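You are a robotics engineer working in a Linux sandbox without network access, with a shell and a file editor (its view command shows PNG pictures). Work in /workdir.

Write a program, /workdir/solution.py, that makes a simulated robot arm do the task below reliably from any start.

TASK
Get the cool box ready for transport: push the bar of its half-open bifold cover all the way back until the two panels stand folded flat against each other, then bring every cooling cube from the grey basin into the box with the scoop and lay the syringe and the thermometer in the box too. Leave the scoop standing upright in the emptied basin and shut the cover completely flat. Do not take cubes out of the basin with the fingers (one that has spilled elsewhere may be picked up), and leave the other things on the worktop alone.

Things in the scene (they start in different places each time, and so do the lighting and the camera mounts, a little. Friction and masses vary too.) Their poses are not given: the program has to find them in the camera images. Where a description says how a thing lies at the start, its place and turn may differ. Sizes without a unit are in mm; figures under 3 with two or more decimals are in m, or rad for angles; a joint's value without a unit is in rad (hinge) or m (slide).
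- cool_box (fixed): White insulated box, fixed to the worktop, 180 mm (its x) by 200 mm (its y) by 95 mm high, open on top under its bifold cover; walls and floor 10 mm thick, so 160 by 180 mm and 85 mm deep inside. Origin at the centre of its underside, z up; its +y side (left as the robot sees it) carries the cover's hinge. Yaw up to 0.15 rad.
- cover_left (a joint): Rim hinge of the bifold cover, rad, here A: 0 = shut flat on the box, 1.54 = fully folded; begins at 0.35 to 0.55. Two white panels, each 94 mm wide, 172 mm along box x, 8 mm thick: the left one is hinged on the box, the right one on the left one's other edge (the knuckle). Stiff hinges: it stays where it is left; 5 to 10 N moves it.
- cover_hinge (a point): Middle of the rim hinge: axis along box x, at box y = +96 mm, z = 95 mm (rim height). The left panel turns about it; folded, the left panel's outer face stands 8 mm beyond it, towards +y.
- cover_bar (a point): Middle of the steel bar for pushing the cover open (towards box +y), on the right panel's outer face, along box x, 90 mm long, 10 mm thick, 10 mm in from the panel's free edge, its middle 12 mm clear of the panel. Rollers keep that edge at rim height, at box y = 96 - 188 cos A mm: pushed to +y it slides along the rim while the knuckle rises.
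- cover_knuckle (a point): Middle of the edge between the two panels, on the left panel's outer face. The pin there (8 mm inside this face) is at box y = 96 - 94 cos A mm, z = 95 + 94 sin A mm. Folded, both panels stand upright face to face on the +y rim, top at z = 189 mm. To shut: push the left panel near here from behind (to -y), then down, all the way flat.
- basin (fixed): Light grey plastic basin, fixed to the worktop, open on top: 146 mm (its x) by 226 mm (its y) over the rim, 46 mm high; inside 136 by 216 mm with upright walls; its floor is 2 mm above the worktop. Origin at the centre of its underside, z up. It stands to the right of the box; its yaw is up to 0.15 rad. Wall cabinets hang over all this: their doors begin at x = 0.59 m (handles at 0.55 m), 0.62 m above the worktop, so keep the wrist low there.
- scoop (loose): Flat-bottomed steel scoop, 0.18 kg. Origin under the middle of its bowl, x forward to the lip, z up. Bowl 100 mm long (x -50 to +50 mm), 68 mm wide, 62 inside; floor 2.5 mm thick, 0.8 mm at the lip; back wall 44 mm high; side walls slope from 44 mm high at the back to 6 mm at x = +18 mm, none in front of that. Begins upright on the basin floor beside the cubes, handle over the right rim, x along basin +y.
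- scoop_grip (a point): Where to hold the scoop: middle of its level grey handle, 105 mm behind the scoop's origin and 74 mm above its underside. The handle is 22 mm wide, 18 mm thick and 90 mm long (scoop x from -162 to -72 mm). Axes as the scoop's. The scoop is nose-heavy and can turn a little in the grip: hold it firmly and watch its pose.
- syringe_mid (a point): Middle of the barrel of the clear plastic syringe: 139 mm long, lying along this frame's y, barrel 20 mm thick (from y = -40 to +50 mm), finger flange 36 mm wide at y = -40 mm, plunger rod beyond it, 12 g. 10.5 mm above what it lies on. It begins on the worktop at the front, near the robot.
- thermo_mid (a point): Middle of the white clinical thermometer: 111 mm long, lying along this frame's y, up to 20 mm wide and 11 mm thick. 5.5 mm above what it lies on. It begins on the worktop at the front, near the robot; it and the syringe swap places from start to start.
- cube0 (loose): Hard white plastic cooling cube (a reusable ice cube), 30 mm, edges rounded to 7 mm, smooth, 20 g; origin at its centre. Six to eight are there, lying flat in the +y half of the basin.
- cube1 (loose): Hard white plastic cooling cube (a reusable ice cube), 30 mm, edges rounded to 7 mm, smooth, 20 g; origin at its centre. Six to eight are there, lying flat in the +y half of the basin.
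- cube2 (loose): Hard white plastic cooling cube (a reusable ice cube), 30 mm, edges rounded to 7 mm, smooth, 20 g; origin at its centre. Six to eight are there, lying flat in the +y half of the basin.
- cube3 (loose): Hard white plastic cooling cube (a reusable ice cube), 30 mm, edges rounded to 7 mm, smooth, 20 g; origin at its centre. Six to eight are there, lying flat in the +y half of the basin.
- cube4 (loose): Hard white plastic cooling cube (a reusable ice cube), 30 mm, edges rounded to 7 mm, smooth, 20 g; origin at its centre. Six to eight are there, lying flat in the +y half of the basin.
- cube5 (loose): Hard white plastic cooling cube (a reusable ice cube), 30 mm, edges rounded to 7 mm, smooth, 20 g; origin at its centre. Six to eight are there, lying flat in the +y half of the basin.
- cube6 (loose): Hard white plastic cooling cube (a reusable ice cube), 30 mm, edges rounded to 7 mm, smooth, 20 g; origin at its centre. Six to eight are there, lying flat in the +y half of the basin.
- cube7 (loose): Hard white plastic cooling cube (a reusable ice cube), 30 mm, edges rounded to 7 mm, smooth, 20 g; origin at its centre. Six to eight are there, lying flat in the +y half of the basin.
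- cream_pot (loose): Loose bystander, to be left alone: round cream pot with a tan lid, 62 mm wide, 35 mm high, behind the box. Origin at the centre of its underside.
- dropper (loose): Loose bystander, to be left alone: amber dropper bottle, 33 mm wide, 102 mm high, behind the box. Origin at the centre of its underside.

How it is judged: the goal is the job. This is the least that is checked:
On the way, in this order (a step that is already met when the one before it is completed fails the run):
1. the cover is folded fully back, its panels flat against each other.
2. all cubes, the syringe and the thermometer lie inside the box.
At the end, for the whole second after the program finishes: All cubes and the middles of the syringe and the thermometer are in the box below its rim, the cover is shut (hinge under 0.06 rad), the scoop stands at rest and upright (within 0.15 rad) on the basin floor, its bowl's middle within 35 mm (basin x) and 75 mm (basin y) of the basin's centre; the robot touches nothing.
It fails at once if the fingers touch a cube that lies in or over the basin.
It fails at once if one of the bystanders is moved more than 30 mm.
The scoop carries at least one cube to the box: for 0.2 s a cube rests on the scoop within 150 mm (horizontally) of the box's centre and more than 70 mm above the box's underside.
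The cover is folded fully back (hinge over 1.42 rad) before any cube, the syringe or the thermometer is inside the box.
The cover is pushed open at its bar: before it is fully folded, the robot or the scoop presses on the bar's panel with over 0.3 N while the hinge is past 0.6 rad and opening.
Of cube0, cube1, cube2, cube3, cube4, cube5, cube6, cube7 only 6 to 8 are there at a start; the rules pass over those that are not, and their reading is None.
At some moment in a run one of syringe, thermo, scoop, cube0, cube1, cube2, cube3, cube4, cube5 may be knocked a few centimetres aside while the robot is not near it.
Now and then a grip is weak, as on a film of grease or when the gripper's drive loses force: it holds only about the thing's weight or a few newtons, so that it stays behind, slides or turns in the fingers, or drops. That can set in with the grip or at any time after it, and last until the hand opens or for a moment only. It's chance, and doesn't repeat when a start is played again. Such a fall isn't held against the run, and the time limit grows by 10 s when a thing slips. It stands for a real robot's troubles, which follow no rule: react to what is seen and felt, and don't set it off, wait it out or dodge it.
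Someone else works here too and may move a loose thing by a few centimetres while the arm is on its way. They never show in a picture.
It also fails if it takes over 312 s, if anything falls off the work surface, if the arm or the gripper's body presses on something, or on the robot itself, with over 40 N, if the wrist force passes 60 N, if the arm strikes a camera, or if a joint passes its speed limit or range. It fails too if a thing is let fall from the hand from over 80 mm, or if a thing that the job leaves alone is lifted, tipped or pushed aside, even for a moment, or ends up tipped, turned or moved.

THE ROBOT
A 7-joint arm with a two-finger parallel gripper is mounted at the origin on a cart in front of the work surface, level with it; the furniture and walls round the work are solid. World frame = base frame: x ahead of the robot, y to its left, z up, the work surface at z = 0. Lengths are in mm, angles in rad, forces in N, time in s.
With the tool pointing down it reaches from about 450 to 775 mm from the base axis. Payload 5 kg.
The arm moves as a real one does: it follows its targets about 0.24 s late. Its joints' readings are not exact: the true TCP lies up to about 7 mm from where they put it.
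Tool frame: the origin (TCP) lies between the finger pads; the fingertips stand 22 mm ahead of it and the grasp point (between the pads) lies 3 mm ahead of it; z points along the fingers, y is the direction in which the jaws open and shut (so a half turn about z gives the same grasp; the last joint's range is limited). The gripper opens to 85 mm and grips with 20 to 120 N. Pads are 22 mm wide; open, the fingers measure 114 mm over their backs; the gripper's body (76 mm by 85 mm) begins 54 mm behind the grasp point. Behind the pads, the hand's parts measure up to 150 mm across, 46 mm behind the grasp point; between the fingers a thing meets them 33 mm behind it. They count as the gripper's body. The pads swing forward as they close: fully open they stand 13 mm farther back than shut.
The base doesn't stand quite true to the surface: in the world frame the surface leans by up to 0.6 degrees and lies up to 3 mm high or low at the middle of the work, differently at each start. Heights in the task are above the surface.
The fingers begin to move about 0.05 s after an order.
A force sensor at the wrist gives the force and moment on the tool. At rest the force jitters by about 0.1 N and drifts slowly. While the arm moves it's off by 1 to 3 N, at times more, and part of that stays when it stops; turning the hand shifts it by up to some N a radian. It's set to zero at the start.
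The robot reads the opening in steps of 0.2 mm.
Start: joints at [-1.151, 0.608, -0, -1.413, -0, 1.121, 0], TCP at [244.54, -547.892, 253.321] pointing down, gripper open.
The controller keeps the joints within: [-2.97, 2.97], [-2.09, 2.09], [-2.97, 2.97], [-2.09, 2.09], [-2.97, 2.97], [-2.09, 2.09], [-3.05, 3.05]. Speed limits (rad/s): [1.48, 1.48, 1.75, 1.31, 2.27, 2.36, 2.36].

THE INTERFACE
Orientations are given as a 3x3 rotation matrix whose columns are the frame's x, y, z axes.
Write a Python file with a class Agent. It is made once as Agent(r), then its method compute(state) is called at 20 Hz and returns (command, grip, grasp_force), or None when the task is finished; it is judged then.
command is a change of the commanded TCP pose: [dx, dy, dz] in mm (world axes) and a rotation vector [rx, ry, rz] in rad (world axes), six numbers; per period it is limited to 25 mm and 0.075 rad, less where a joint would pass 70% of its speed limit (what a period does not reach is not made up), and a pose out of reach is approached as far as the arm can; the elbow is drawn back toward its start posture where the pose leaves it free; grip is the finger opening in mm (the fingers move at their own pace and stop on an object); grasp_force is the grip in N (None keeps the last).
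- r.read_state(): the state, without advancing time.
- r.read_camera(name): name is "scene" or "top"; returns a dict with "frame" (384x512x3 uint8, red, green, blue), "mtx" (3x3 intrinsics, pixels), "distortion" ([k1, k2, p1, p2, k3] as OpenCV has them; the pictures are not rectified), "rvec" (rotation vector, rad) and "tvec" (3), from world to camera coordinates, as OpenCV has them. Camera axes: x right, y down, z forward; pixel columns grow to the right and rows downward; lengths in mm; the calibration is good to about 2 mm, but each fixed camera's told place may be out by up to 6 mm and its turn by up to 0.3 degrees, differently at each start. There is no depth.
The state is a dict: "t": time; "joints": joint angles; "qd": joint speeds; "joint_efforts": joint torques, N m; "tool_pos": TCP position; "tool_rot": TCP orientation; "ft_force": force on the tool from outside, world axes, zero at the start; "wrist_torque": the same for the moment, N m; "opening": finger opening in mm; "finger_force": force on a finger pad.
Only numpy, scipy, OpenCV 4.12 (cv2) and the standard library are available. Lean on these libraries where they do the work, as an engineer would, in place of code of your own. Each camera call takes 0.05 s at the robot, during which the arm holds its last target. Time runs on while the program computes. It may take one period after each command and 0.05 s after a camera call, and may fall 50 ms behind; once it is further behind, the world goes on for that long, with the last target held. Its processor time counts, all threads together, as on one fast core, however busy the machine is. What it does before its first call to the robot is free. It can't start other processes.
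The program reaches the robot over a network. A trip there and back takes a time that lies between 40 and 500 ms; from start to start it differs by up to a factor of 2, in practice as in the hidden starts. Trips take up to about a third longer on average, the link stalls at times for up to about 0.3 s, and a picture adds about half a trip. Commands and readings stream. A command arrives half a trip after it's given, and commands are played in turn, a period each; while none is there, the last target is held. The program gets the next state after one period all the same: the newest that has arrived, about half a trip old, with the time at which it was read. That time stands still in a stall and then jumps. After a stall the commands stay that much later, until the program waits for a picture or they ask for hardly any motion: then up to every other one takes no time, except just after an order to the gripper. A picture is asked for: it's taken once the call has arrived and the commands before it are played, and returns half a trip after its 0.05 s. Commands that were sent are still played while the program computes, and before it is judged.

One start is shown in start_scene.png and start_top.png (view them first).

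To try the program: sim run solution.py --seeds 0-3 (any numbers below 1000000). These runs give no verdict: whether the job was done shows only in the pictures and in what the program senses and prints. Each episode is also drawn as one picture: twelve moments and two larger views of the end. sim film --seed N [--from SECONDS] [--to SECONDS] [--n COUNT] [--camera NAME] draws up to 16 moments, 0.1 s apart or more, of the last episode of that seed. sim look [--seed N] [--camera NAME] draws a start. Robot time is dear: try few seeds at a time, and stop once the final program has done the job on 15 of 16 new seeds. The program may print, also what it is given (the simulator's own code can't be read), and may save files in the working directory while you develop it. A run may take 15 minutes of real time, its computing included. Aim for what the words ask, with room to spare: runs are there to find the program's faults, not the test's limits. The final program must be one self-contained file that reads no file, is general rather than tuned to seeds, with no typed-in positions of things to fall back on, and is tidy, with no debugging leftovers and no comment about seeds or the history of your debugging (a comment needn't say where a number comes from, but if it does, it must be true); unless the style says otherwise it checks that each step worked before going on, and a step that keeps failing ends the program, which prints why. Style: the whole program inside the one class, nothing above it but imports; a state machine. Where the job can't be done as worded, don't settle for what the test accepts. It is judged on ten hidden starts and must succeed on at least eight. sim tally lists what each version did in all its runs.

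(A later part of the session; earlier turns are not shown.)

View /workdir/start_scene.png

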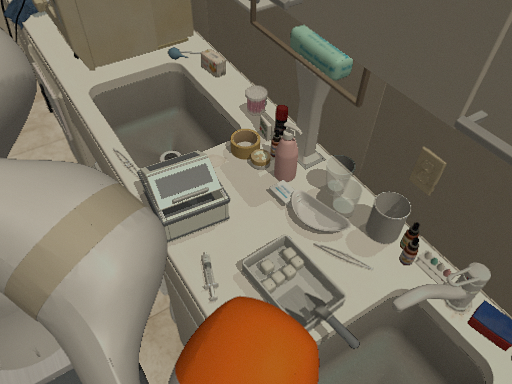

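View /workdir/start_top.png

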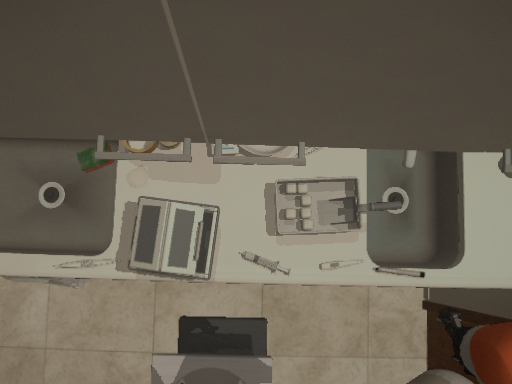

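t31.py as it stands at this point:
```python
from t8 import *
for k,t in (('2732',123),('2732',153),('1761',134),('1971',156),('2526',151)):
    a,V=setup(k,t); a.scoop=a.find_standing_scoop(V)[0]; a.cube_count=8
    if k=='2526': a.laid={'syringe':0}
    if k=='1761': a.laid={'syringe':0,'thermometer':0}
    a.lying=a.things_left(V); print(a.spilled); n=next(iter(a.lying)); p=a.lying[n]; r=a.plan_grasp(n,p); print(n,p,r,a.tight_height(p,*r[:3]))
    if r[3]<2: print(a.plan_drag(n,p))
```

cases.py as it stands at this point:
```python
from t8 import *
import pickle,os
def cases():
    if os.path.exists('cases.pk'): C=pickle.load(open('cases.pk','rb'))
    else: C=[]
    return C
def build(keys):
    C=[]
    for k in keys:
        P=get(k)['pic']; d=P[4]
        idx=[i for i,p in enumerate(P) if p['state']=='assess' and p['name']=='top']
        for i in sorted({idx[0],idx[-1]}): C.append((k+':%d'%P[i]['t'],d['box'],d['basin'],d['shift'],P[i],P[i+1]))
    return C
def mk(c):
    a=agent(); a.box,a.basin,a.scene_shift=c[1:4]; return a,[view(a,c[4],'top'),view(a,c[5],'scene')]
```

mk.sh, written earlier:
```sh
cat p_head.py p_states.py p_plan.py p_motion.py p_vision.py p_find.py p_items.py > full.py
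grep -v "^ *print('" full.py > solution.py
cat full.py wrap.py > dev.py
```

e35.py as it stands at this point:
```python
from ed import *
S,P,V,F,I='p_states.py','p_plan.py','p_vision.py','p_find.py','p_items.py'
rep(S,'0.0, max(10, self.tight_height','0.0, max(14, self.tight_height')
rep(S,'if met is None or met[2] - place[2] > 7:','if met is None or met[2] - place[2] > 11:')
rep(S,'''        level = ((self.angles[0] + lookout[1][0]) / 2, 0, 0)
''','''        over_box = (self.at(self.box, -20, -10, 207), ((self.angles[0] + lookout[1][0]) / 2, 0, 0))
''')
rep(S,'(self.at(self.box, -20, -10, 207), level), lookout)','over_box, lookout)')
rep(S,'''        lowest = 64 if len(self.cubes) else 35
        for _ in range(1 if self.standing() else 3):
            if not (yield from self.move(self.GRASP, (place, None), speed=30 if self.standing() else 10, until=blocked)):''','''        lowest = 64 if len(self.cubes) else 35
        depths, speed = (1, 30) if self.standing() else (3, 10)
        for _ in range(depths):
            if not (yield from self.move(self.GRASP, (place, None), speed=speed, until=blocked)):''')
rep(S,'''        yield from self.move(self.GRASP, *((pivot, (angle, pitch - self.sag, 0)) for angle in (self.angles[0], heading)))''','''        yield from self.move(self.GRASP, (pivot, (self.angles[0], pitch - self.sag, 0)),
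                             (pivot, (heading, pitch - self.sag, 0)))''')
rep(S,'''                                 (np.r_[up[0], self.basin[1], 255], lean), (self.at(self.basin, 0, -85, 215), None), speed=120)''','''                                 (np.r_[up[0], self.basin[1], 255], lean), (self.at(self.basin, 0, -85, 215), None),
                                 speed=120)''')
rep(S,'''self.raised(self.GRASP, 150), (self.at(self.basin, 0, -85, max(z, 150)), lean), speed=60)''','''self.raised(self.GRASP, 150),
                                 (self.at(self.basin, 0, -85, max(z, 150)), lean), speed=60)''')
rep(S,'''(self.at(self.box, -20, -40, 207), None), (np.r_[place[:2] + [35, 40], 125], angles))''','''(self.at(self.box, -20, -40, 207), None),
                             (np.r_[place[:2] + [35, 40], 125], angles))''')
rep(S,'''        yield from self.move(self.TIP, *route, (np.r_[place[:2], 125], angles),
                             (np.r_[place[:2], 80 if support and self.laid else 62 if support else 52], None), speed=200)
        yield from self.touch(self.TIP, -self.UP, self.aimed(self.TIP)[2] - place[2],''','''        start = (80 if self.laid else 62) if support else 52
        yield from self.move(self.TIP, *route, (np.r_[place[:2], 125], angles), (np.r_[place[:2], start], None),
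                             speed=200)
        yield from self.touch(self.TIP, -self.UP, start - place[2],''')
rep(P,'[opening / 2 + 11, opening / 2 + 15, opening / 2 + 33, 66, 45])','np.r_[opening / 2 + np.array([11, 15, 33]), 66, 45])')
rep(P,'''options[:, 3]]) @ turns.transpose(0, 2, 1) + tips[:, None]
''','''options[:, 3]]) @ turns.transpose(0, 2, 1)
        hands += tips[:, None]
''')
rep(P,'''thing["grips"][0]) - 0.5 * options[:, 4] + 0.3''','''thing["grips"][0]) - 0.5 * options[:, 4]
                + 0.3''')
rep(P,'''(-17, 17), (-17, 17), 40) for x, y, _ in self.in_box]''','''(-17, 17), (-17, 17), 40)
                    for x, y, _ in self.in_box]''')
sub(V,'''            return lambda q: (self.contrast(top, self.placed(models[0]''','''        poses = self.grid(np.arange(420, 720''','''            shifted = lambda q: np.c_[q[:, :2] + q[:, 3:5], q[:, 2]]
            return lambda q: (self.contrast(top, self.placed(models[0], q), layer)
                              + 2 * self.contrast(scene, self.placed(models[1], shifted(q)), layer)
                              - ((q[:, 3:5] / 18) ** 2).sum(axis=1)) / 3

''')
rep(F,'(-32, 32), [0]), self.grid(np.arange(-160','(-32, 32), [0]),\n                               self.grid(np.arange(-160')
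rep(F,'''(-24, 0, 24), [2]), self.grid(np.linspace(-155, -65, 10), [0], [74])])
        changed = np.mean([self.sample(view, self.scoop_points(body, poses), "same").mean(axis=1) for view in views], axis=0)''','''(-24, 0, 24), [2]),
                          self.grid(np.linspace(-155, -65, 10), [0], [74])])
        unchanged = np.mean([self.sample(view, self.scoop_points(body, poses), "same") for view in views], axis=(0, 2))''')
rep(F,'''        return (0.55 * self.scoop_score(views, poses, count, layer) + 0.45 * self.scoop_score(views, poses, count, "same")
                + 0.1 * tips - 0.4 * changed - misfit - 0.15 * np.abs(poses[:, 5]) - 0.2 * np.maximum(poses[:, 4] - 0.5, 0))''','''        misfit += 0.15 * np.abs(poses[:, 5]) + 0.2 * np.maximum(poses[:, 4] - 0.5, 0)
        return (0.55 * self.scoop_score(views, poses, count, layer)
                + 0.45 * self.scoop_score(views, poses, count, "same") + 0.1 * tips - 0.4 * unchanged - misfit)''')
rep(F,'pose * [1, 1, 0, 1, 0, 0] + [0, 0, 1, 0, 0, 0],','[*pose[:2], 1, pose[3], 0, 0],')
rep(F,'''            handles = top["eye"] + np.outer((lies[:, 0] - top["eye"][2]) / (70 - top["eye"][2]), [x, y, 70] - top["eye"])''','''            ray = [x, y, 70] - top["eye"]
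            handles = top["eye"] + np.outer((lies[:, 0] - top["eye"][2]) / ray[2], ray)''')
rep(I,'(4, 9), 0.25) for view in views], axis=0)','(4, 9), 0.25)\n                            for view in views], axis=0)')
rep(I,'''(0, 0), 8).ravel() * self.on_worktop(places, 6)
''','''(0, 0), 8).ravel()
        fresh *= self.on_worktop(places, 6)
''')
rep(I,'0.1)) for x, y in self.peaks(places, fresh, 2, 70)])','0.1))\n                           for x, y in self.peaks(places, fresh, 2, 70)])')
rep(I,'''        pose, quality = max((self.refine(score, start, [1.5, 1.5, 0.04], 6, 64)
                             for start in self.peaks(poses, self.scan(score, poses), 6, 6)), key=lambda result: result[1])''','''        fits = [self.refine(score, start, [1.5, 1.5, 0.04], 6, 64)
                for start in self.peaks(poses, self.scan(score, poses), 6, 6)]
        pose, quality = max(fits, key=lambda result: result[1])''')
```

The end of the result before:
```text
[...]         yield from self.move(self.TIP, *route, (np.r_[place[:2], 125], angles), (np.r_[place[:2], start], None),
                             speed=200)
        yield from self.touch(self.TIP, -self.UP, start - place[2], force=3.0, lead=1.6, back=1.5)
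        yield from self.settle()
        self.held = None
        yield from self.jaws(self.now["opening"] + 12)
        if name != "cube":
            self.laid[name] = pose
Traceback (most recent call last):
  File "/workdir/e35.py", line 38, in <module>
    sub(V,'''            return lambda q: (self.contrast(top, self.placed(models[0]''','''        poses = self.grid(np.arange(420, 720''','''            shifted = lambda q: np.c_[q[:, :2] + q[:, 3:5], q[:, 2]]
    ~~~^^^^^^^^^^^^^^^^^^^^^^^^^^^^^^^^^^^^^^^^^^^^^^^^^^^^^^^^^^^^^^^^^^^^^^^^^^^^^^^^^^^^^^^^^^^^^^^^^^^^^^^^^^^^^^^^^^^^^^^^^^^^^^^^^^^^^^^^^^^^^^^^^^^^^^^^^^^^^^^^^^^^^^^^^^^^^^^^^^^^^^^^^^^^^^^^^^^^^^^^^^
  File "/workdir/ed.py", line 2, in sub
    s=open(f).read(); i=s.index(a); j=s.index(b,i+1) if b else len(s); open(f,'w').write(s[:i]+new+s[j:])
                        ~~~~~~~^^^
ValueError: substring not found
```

```bash
cd /workdir && export OMP_NUM_THREADS=1; python3 - <<'E'
s=open('e35.py').read()
head=s[:s.index("rep(S,'0.0, max(10")]
rest=s[s.index("sub(V,"):].replace("sub(V,","sub(F,")
rest+='''
rep(F,"""            if quality >= self.THINGS[name]["least_match"]:
""","""            if quality >= self.THINGS[name]["least_match"] - (0 if name in self.lost else 0.1):
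""")
rep(F,"""        x, y, _ = self.within(self.scoop[[0, 1, 3]], places).T
        match[~self.on_worktop(places, 10) | ((x > -200) & (x < 0) & (np.abs(y) < 50))] = 0
""","""        match[~self.on_worktop(places, 10) | self.by_handle(places, 50)] = 0
""")
rep(I,"""        fresh *= self.on_worktop(places, 6)
""","""        fresh *= self.on_worktop(places, 6) & ~self.by_handle(places, 50)
""")
rep(I,"""        fits = [self.refine(score, start, [1.5, 1.5, 0.04], 6, 64)
""","""        poses = poses[self.on_worktop(poses, 6) & ~self.by_handle(poses, 30)]
        fits = [self.refine(score, start, [1.5, 1.5, 0.04], 6, 64)
""")
rep(I,"""    def on_worktop(self""","""    def by_handle(self, places, margin):
        \\"\\"\\"Which places lie by the scoop's handle.\\"\\"\\"
        x, y, _ = self.within(self.scoop[[0, 1, 3]], np.c_[places[:, :2], np.zeros(len(places))]).T
        return (x > -200) & (x < 0) & (np.abs(y) < margin)

    def on_worktop(self""")
'''
exec(head+rest)
E
grep -n "^    def find_basin" -A10 p_find.py p_vision.py | head -14; sh mk.sh; python3 -m pyflakes solution.py; awk 'length>120{print FNR": "$0}' solution.py; python3 t31.py | grep -v item | head -3; python3 t8.py 2728:68; python3 - <<'E'
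from cases import *
for c in cases()[5:8]:
    a,V=mk(c); a.basin=None; a.scene_shift=c[3].copy(); a.scene_shift[1]=a.scene_shift[0]; print(c[2],a.find_basin(*V)[0])
for k,t in (('1970',120),('1970',168),('2138',128)):
    a,V=setup(k,t); a.scoop=a.find_standing_scoop(V)[0]; a.last_views=a.first_views; xs, ys = np.arange(330, 720, 2.0), np.arange(a.basin[1] - 230, a.box[1] + 160, 2.0)
    for n in ('syringe','thermometer'): print(n,a.find_item(n,V,xs,ys),end=' '); a.find_by_outline(n,V,xs,ys)
E
```

```text
p_find.py:19:    def find_basin(self, top, scene):
p_find.py-20-        """Returns the basin's pose and the scene camera's offset there."""
p_find.py-21-        def scorer(pose, count, layer):
p_find.py-22-            models = [self.basin_model(self.within(pose, view["eye"]), count) for view in (top, scene)]
p_find.py-23-            shifted = lambda q: np.c_[q[:, :2] + q[:, 3:5], q[:, 2]]
p_find.py-24-            return lambda q: (self.contrast(top, self.placed(models[0], q), layer)
p_find.py-25-                              + 2 * self.contrast(scene, self.placed(models[1], shifted(q)), layer)
p_find.py-26-                              - ((q[:, 3:5] / 18) ** 2).sum(axis=1)) / 3
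p_find.py-27-
p_find.py-28-        poses = self.grid(np.arange(420, 720, 4.0), self.box[1] - np.arange(215, 600, 4.0),
p_find.py-29-                          np.arange(-0.15, 0.16, 0.043), [0], [0])
stray 0.6756295 [554.     4.69   0.  ]
[array([553.79,   4.89,   0.  ]), array([396.26,  22.49,   0.  ]), array([467.96,  21.32,   0.  ]), array([442.53,  12.67,   0.  ])]
room 1.4212368508607227
2728:68
scoop quality 0.4476188123226166 0.47801674733231136
fallen [551.1   93.64  18.36   1.54   0.13  -0.06] 0.7688801900657802 [0.02] [-0.36]
[551.1   93.64  18.36   1.54   0.13  -0.06] 7.3
scoop grasp [-138.   74.    0.   60.] 17.781017532442007
[ 1.54  0.13 -0.06]
basin [ 584.57 -203.82    0.07   -0.57    1.89] [0.67, 0.31, 0.67, 0.67]
[ 584.2  -203.6     0.07] [ 584.57 -203.82    0.07]
basin [ 524.92 -207.29    0.05   -0.22    1.51] [0.4, 0.37, 0.21, 0.26]
[ 524.91 -207.26    0.05] [ 524.92 -207.29    0.05]
basin [ 560.69 -264.77    0.14   -0.09   -1.42] [0.79, 0.81, 0.44, 0.79]
[ 560.71 -264.75    0.14] [ 560.69 -264.77    0.14]
syringe (array([411.63, -82.01,   1.73]), 0.8692426681518555) outline [411.6  -81.37   1.74] 0.8844125866889954
thermometer (array([ 391.11, -265.76,    1.54]), 0.6907699108123779) outline [411.32 -87.61   1.69] 0.5750255584716797
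syringe (array([669.67, -18.65,   0.69]), 0.45380306243896484) outline [ 650.6  -143.3     4.79] 0.6376636028289795
thermometer (array([ 408.37, -195.38,    1.39]), 0.7009686231613159) outline [ 407.74 -196.45    1.4 ] 0.6951730251312256
syringe (array([ 411.89, -187.42,    1.21]), 0.8525688052177429) outline [ 490.48 -333.65    1.83] 0.3860095143318176
thermometer (array([ 490.6 , -337.91,    1.8 ]), 0.5605683326721191) outline [ 490.45 -337.96    1.79] 0.5977956056594849
```

```bash
cd /workdir && cp solution.py v1.py && sim run solution.py --seeds 100-103 > f1.txt 2>&1; cat > show.sh <<'E'
awk '/^seed|peaks/{print "\n"$0; next} /printed/{next} {sub(/^ +/,""); sub(/ s  /," "); printf "%s | ", $0}' $1
E
sh show.sh f1.txt
```

```text

seed 100: ran (226.21 s, 3.82 s of it while the program computed)

  peaks (forces smoothed over 0.04 s; joint_speed as a share of its limit): {'wrist_N': 31.39, 'joint_speed': 0.57}; upsets: ['cube5 knocked at 16.1 s']
0.0 survey | 0.6 feel_box | 14.3 open_cover | 22.3 feel_inside | 30.0 assess | 32.3 take_scoop | 41.5 the scoop is not held firmly | 42.1 let_go | 42.7 assess | 46.7 take_scoop | 55.7 load | 71.0 pour | 78.0 review_basin | 78.8 load | 100.6 pour | 107.7 review_basin | 108.5 load | 126.1 pour | 133.2 review_basin | 134.1 park_scoop | 141.3 let_go | 142.0 assess | 145.8 pick | 161.9 lay | 177.5 assess | 179.7 pick | 193.6 lay | 210.0 assess | 212.1 shut_cover | 222.1 assess | 224.2 the box is packed and shut | 
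seed 101: ran (199.82 s, 3.62 s of it while the program computed)

  peaks (forces smoothed over 0.04 s; joint_speed as a share of its limit): {'wrist_N': 26.75, 'joint_speed': 0.57}; upsets: ['thermo knocked at 26.4 s']
0.0 survey | 0.8 feel_box | 14.5 open_cover | 22.8 feel_inside | 30.6 assess | 32.9 take_scoop | 42.4 load | 65.7 pour | 72.4 review_basin | 73.3 load | 92.4 pour | 99.2 review_basin | 100.1 park_scoop | 107.6 let_go | 108.3 assess | 111.9 pick | 129.4 lay | 147.6 assess | 150.3 pick | 165.4 lay | 182.9 assess | 185.0 shut_cover | 195.5 assess | 197.6 the box is packed and shut | 
seed 102: ran (220.22 s, 2.68 s of it while the program computed)

  peaks (forces smoothed over 0.04 s; joint_speed as a share of its limit): {'wrist_N': 28.93, 'joint_speed': 0.5}; upsets: ['syringe was moved 26 mm at 1.7 s', 'cube1 knocked at 9.4 s']
0.0 survey | 0.6 feel_box | 13.3 open_cover | 21.6 feel_inside | 28.4 assess | 30.7 take_scoop | 40.3 load | 59.7 pour | 66.8 review_basin | 67.8 load | 89.2 pour | 96.2 review_basin | 97.1 load | 116.3 pour | 123.2 review_basin | 124.1 park_scoop | 131.6 let_go | 132.2 assess | 136.2 pick | 155.0 lay | 172.0 assess | 174.3 pick | 188.1 lay | 204.2 assess | 206.3 shut_cover | 216.0 assess | 218.1 the box is packed and shut | 
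seed 103: ran (295.28 s, 22.7 s of it while the program computed)

  peaks (forces smoothed over 0.04 s; joint_speed as a share of its limit): {'wrist_N': 27.64, 'joint_speed': 0.49}; upsets: ['syringe was moved 18 mm at 2.0 s', 'cube2 knocked at 20.3 s']
0.0 survey | 0.7 feel_box | 12.1 open_cover | 20.3 feel_inside | 27.8 assess | 30.1 take_scoop | 39.5 load | 61.8 pour | 68.8 review_basin | 69.7 load | 72.8 the scoop's lip does not meet the floor where it should | 72.8 review_basin | 72.9 the hand bumped into something during review_basin | 72.9 recover | 73.5 set_down | 81.5 let_go | 82.2 assess | 85.7 take_scoop | 98.9 set_down | 110.4 let_go | 111.1 assess | 114.7 take_scoop | 128.8 set_down | 140.2 let_go | 140.9 assess | 144.5 take_scoop | 158.8 set_down | 170.3 let_go | 171.0 assess | 174.6 take_scoop | 188.7 set_down | 200.3 let_go | 201.0 assess | 204.6 take_scoop | 218.3 set_down | 229.8 let_go | 230.4 assess | 234.0 take_scoop | 247.5 set_down | 258.9 let_go | 259.6 assess | 263.2 take_scoop | 276.6 set_down | 289.0 let_go | 289.6 assess | 293.3 take_scoop | 293.3 giving up in take_scoop: 8 tries to take the scoop were not enough | 
seed 100 drawn, picture: /workdir/pics/film_44_100.png

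seed 101 drawn, picture: /workdir/pics/film_44_101.png

seed 102 drawn, picture: /workdir/pics/film_44_102.png

seed 103 drawn, picture: /workdir/pics/film_44_103.png
4 run |
```

```bash
cd /workdir && sim film --seed 103 --from 60 --to 84 --n 16; ls -t pics | head -3
```

View /workdir/pics/film_44_103.png

```text
picture: /workdir/pics/part_1_103.png
part_1_103.png
film_44_103.png
film_44_102.png
```

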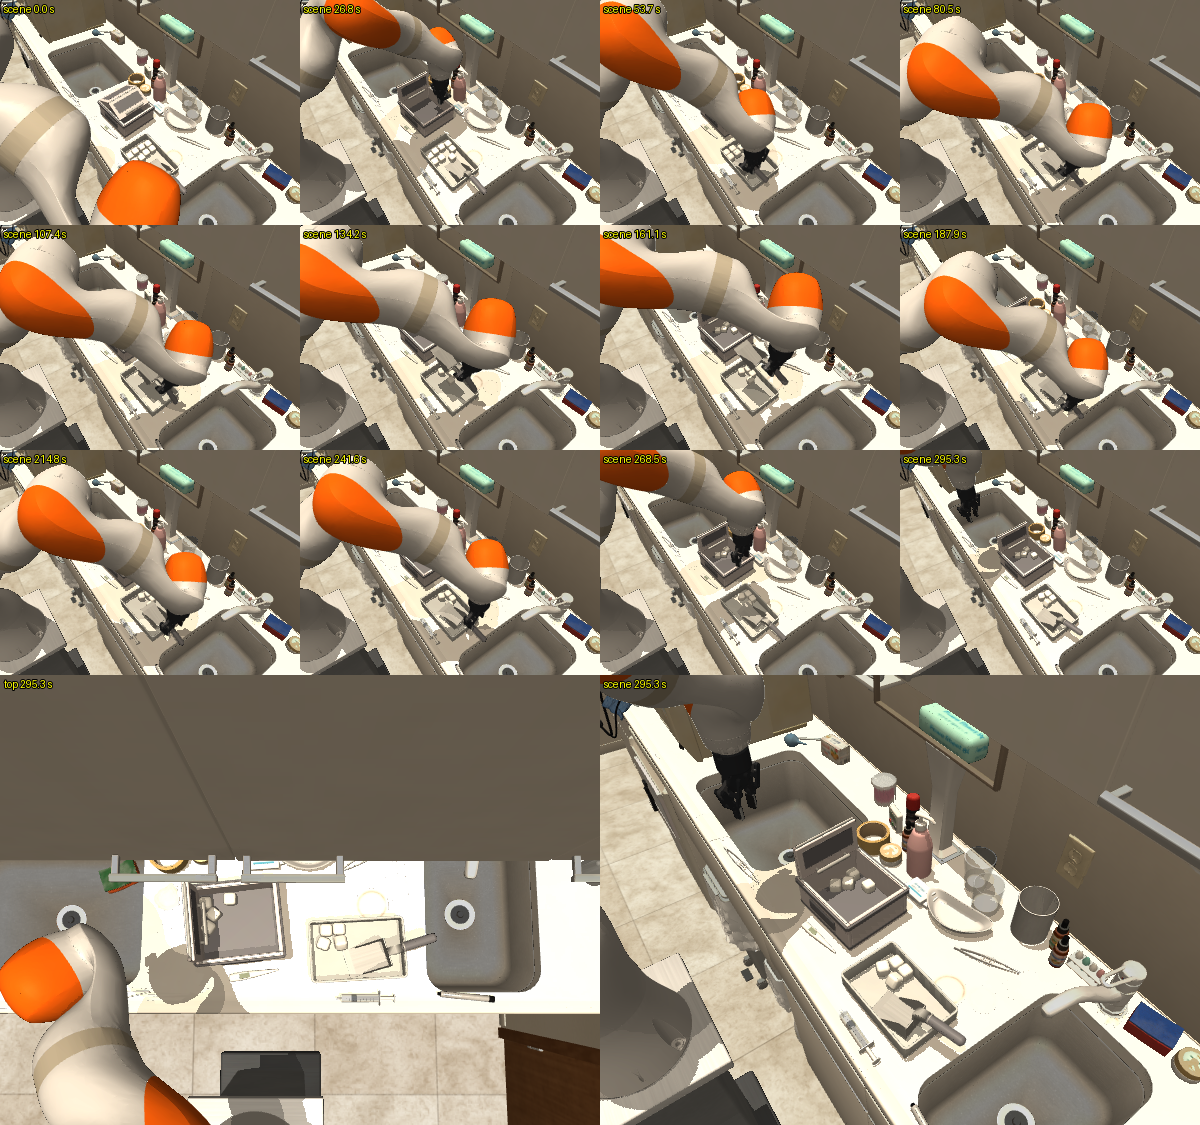

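View /workdir/pics/part_1_103.png

```bash
cd /workdir && sim film --seed 103 --from 68 --to 294 --n 4 --camera top; sim film --seed 103 --from 84 --to 85 --n 1;  sim film --seed 103 --from 68.5 --to 68.7 --n 1 --camera top; sim film --help
```

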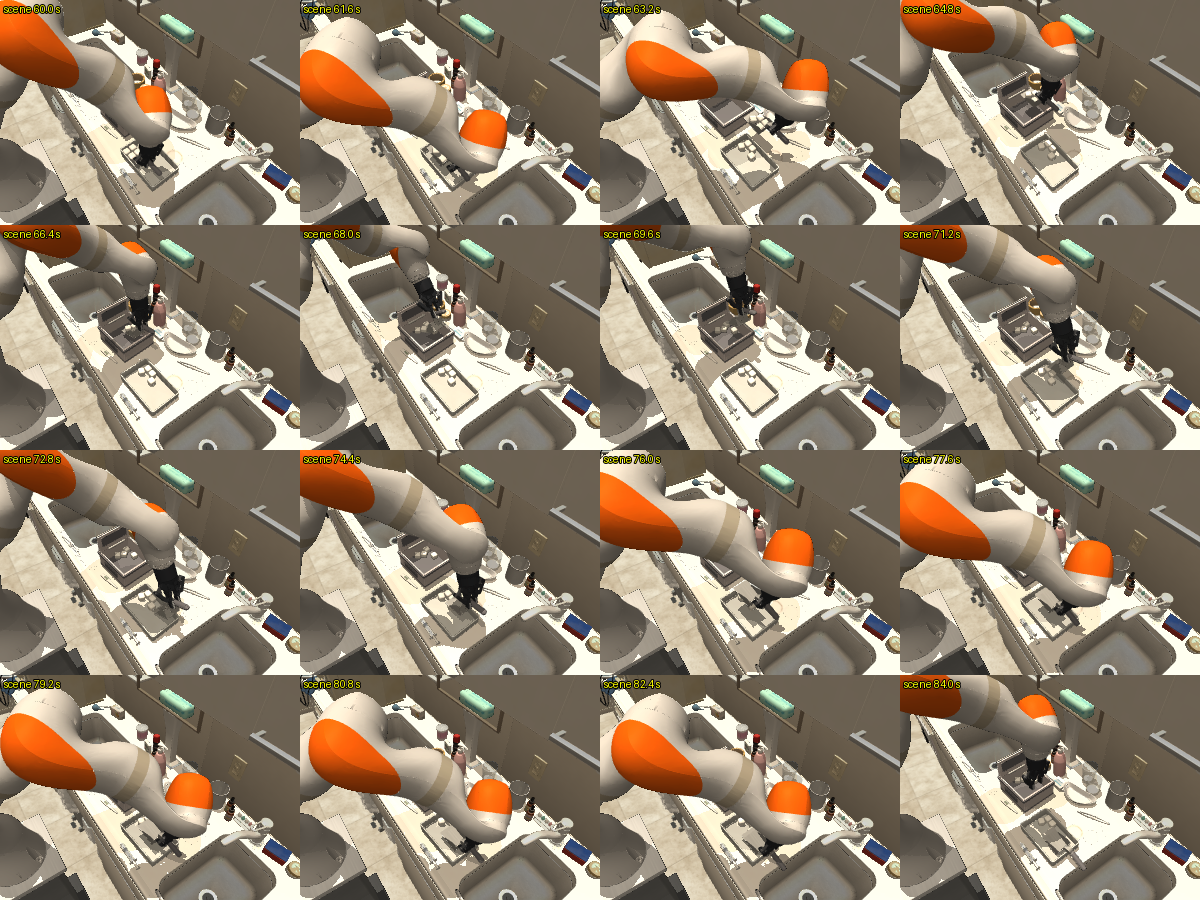

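```text
picture: /workdir/pics/part_2_103.png
picture: /workdir/pics/part_3_103.png
picture: /workdir/pics/part_4_103.png
usage: sim film [-h] [--seed SEED] [--from START] [--to STOP] [--n N]
                [--camera CAMERA]

options:
  -h, --help       show this help message and exit
  --seed SEED
  --from START
  --to STOP
  --n N
  --camera CAMERA
```

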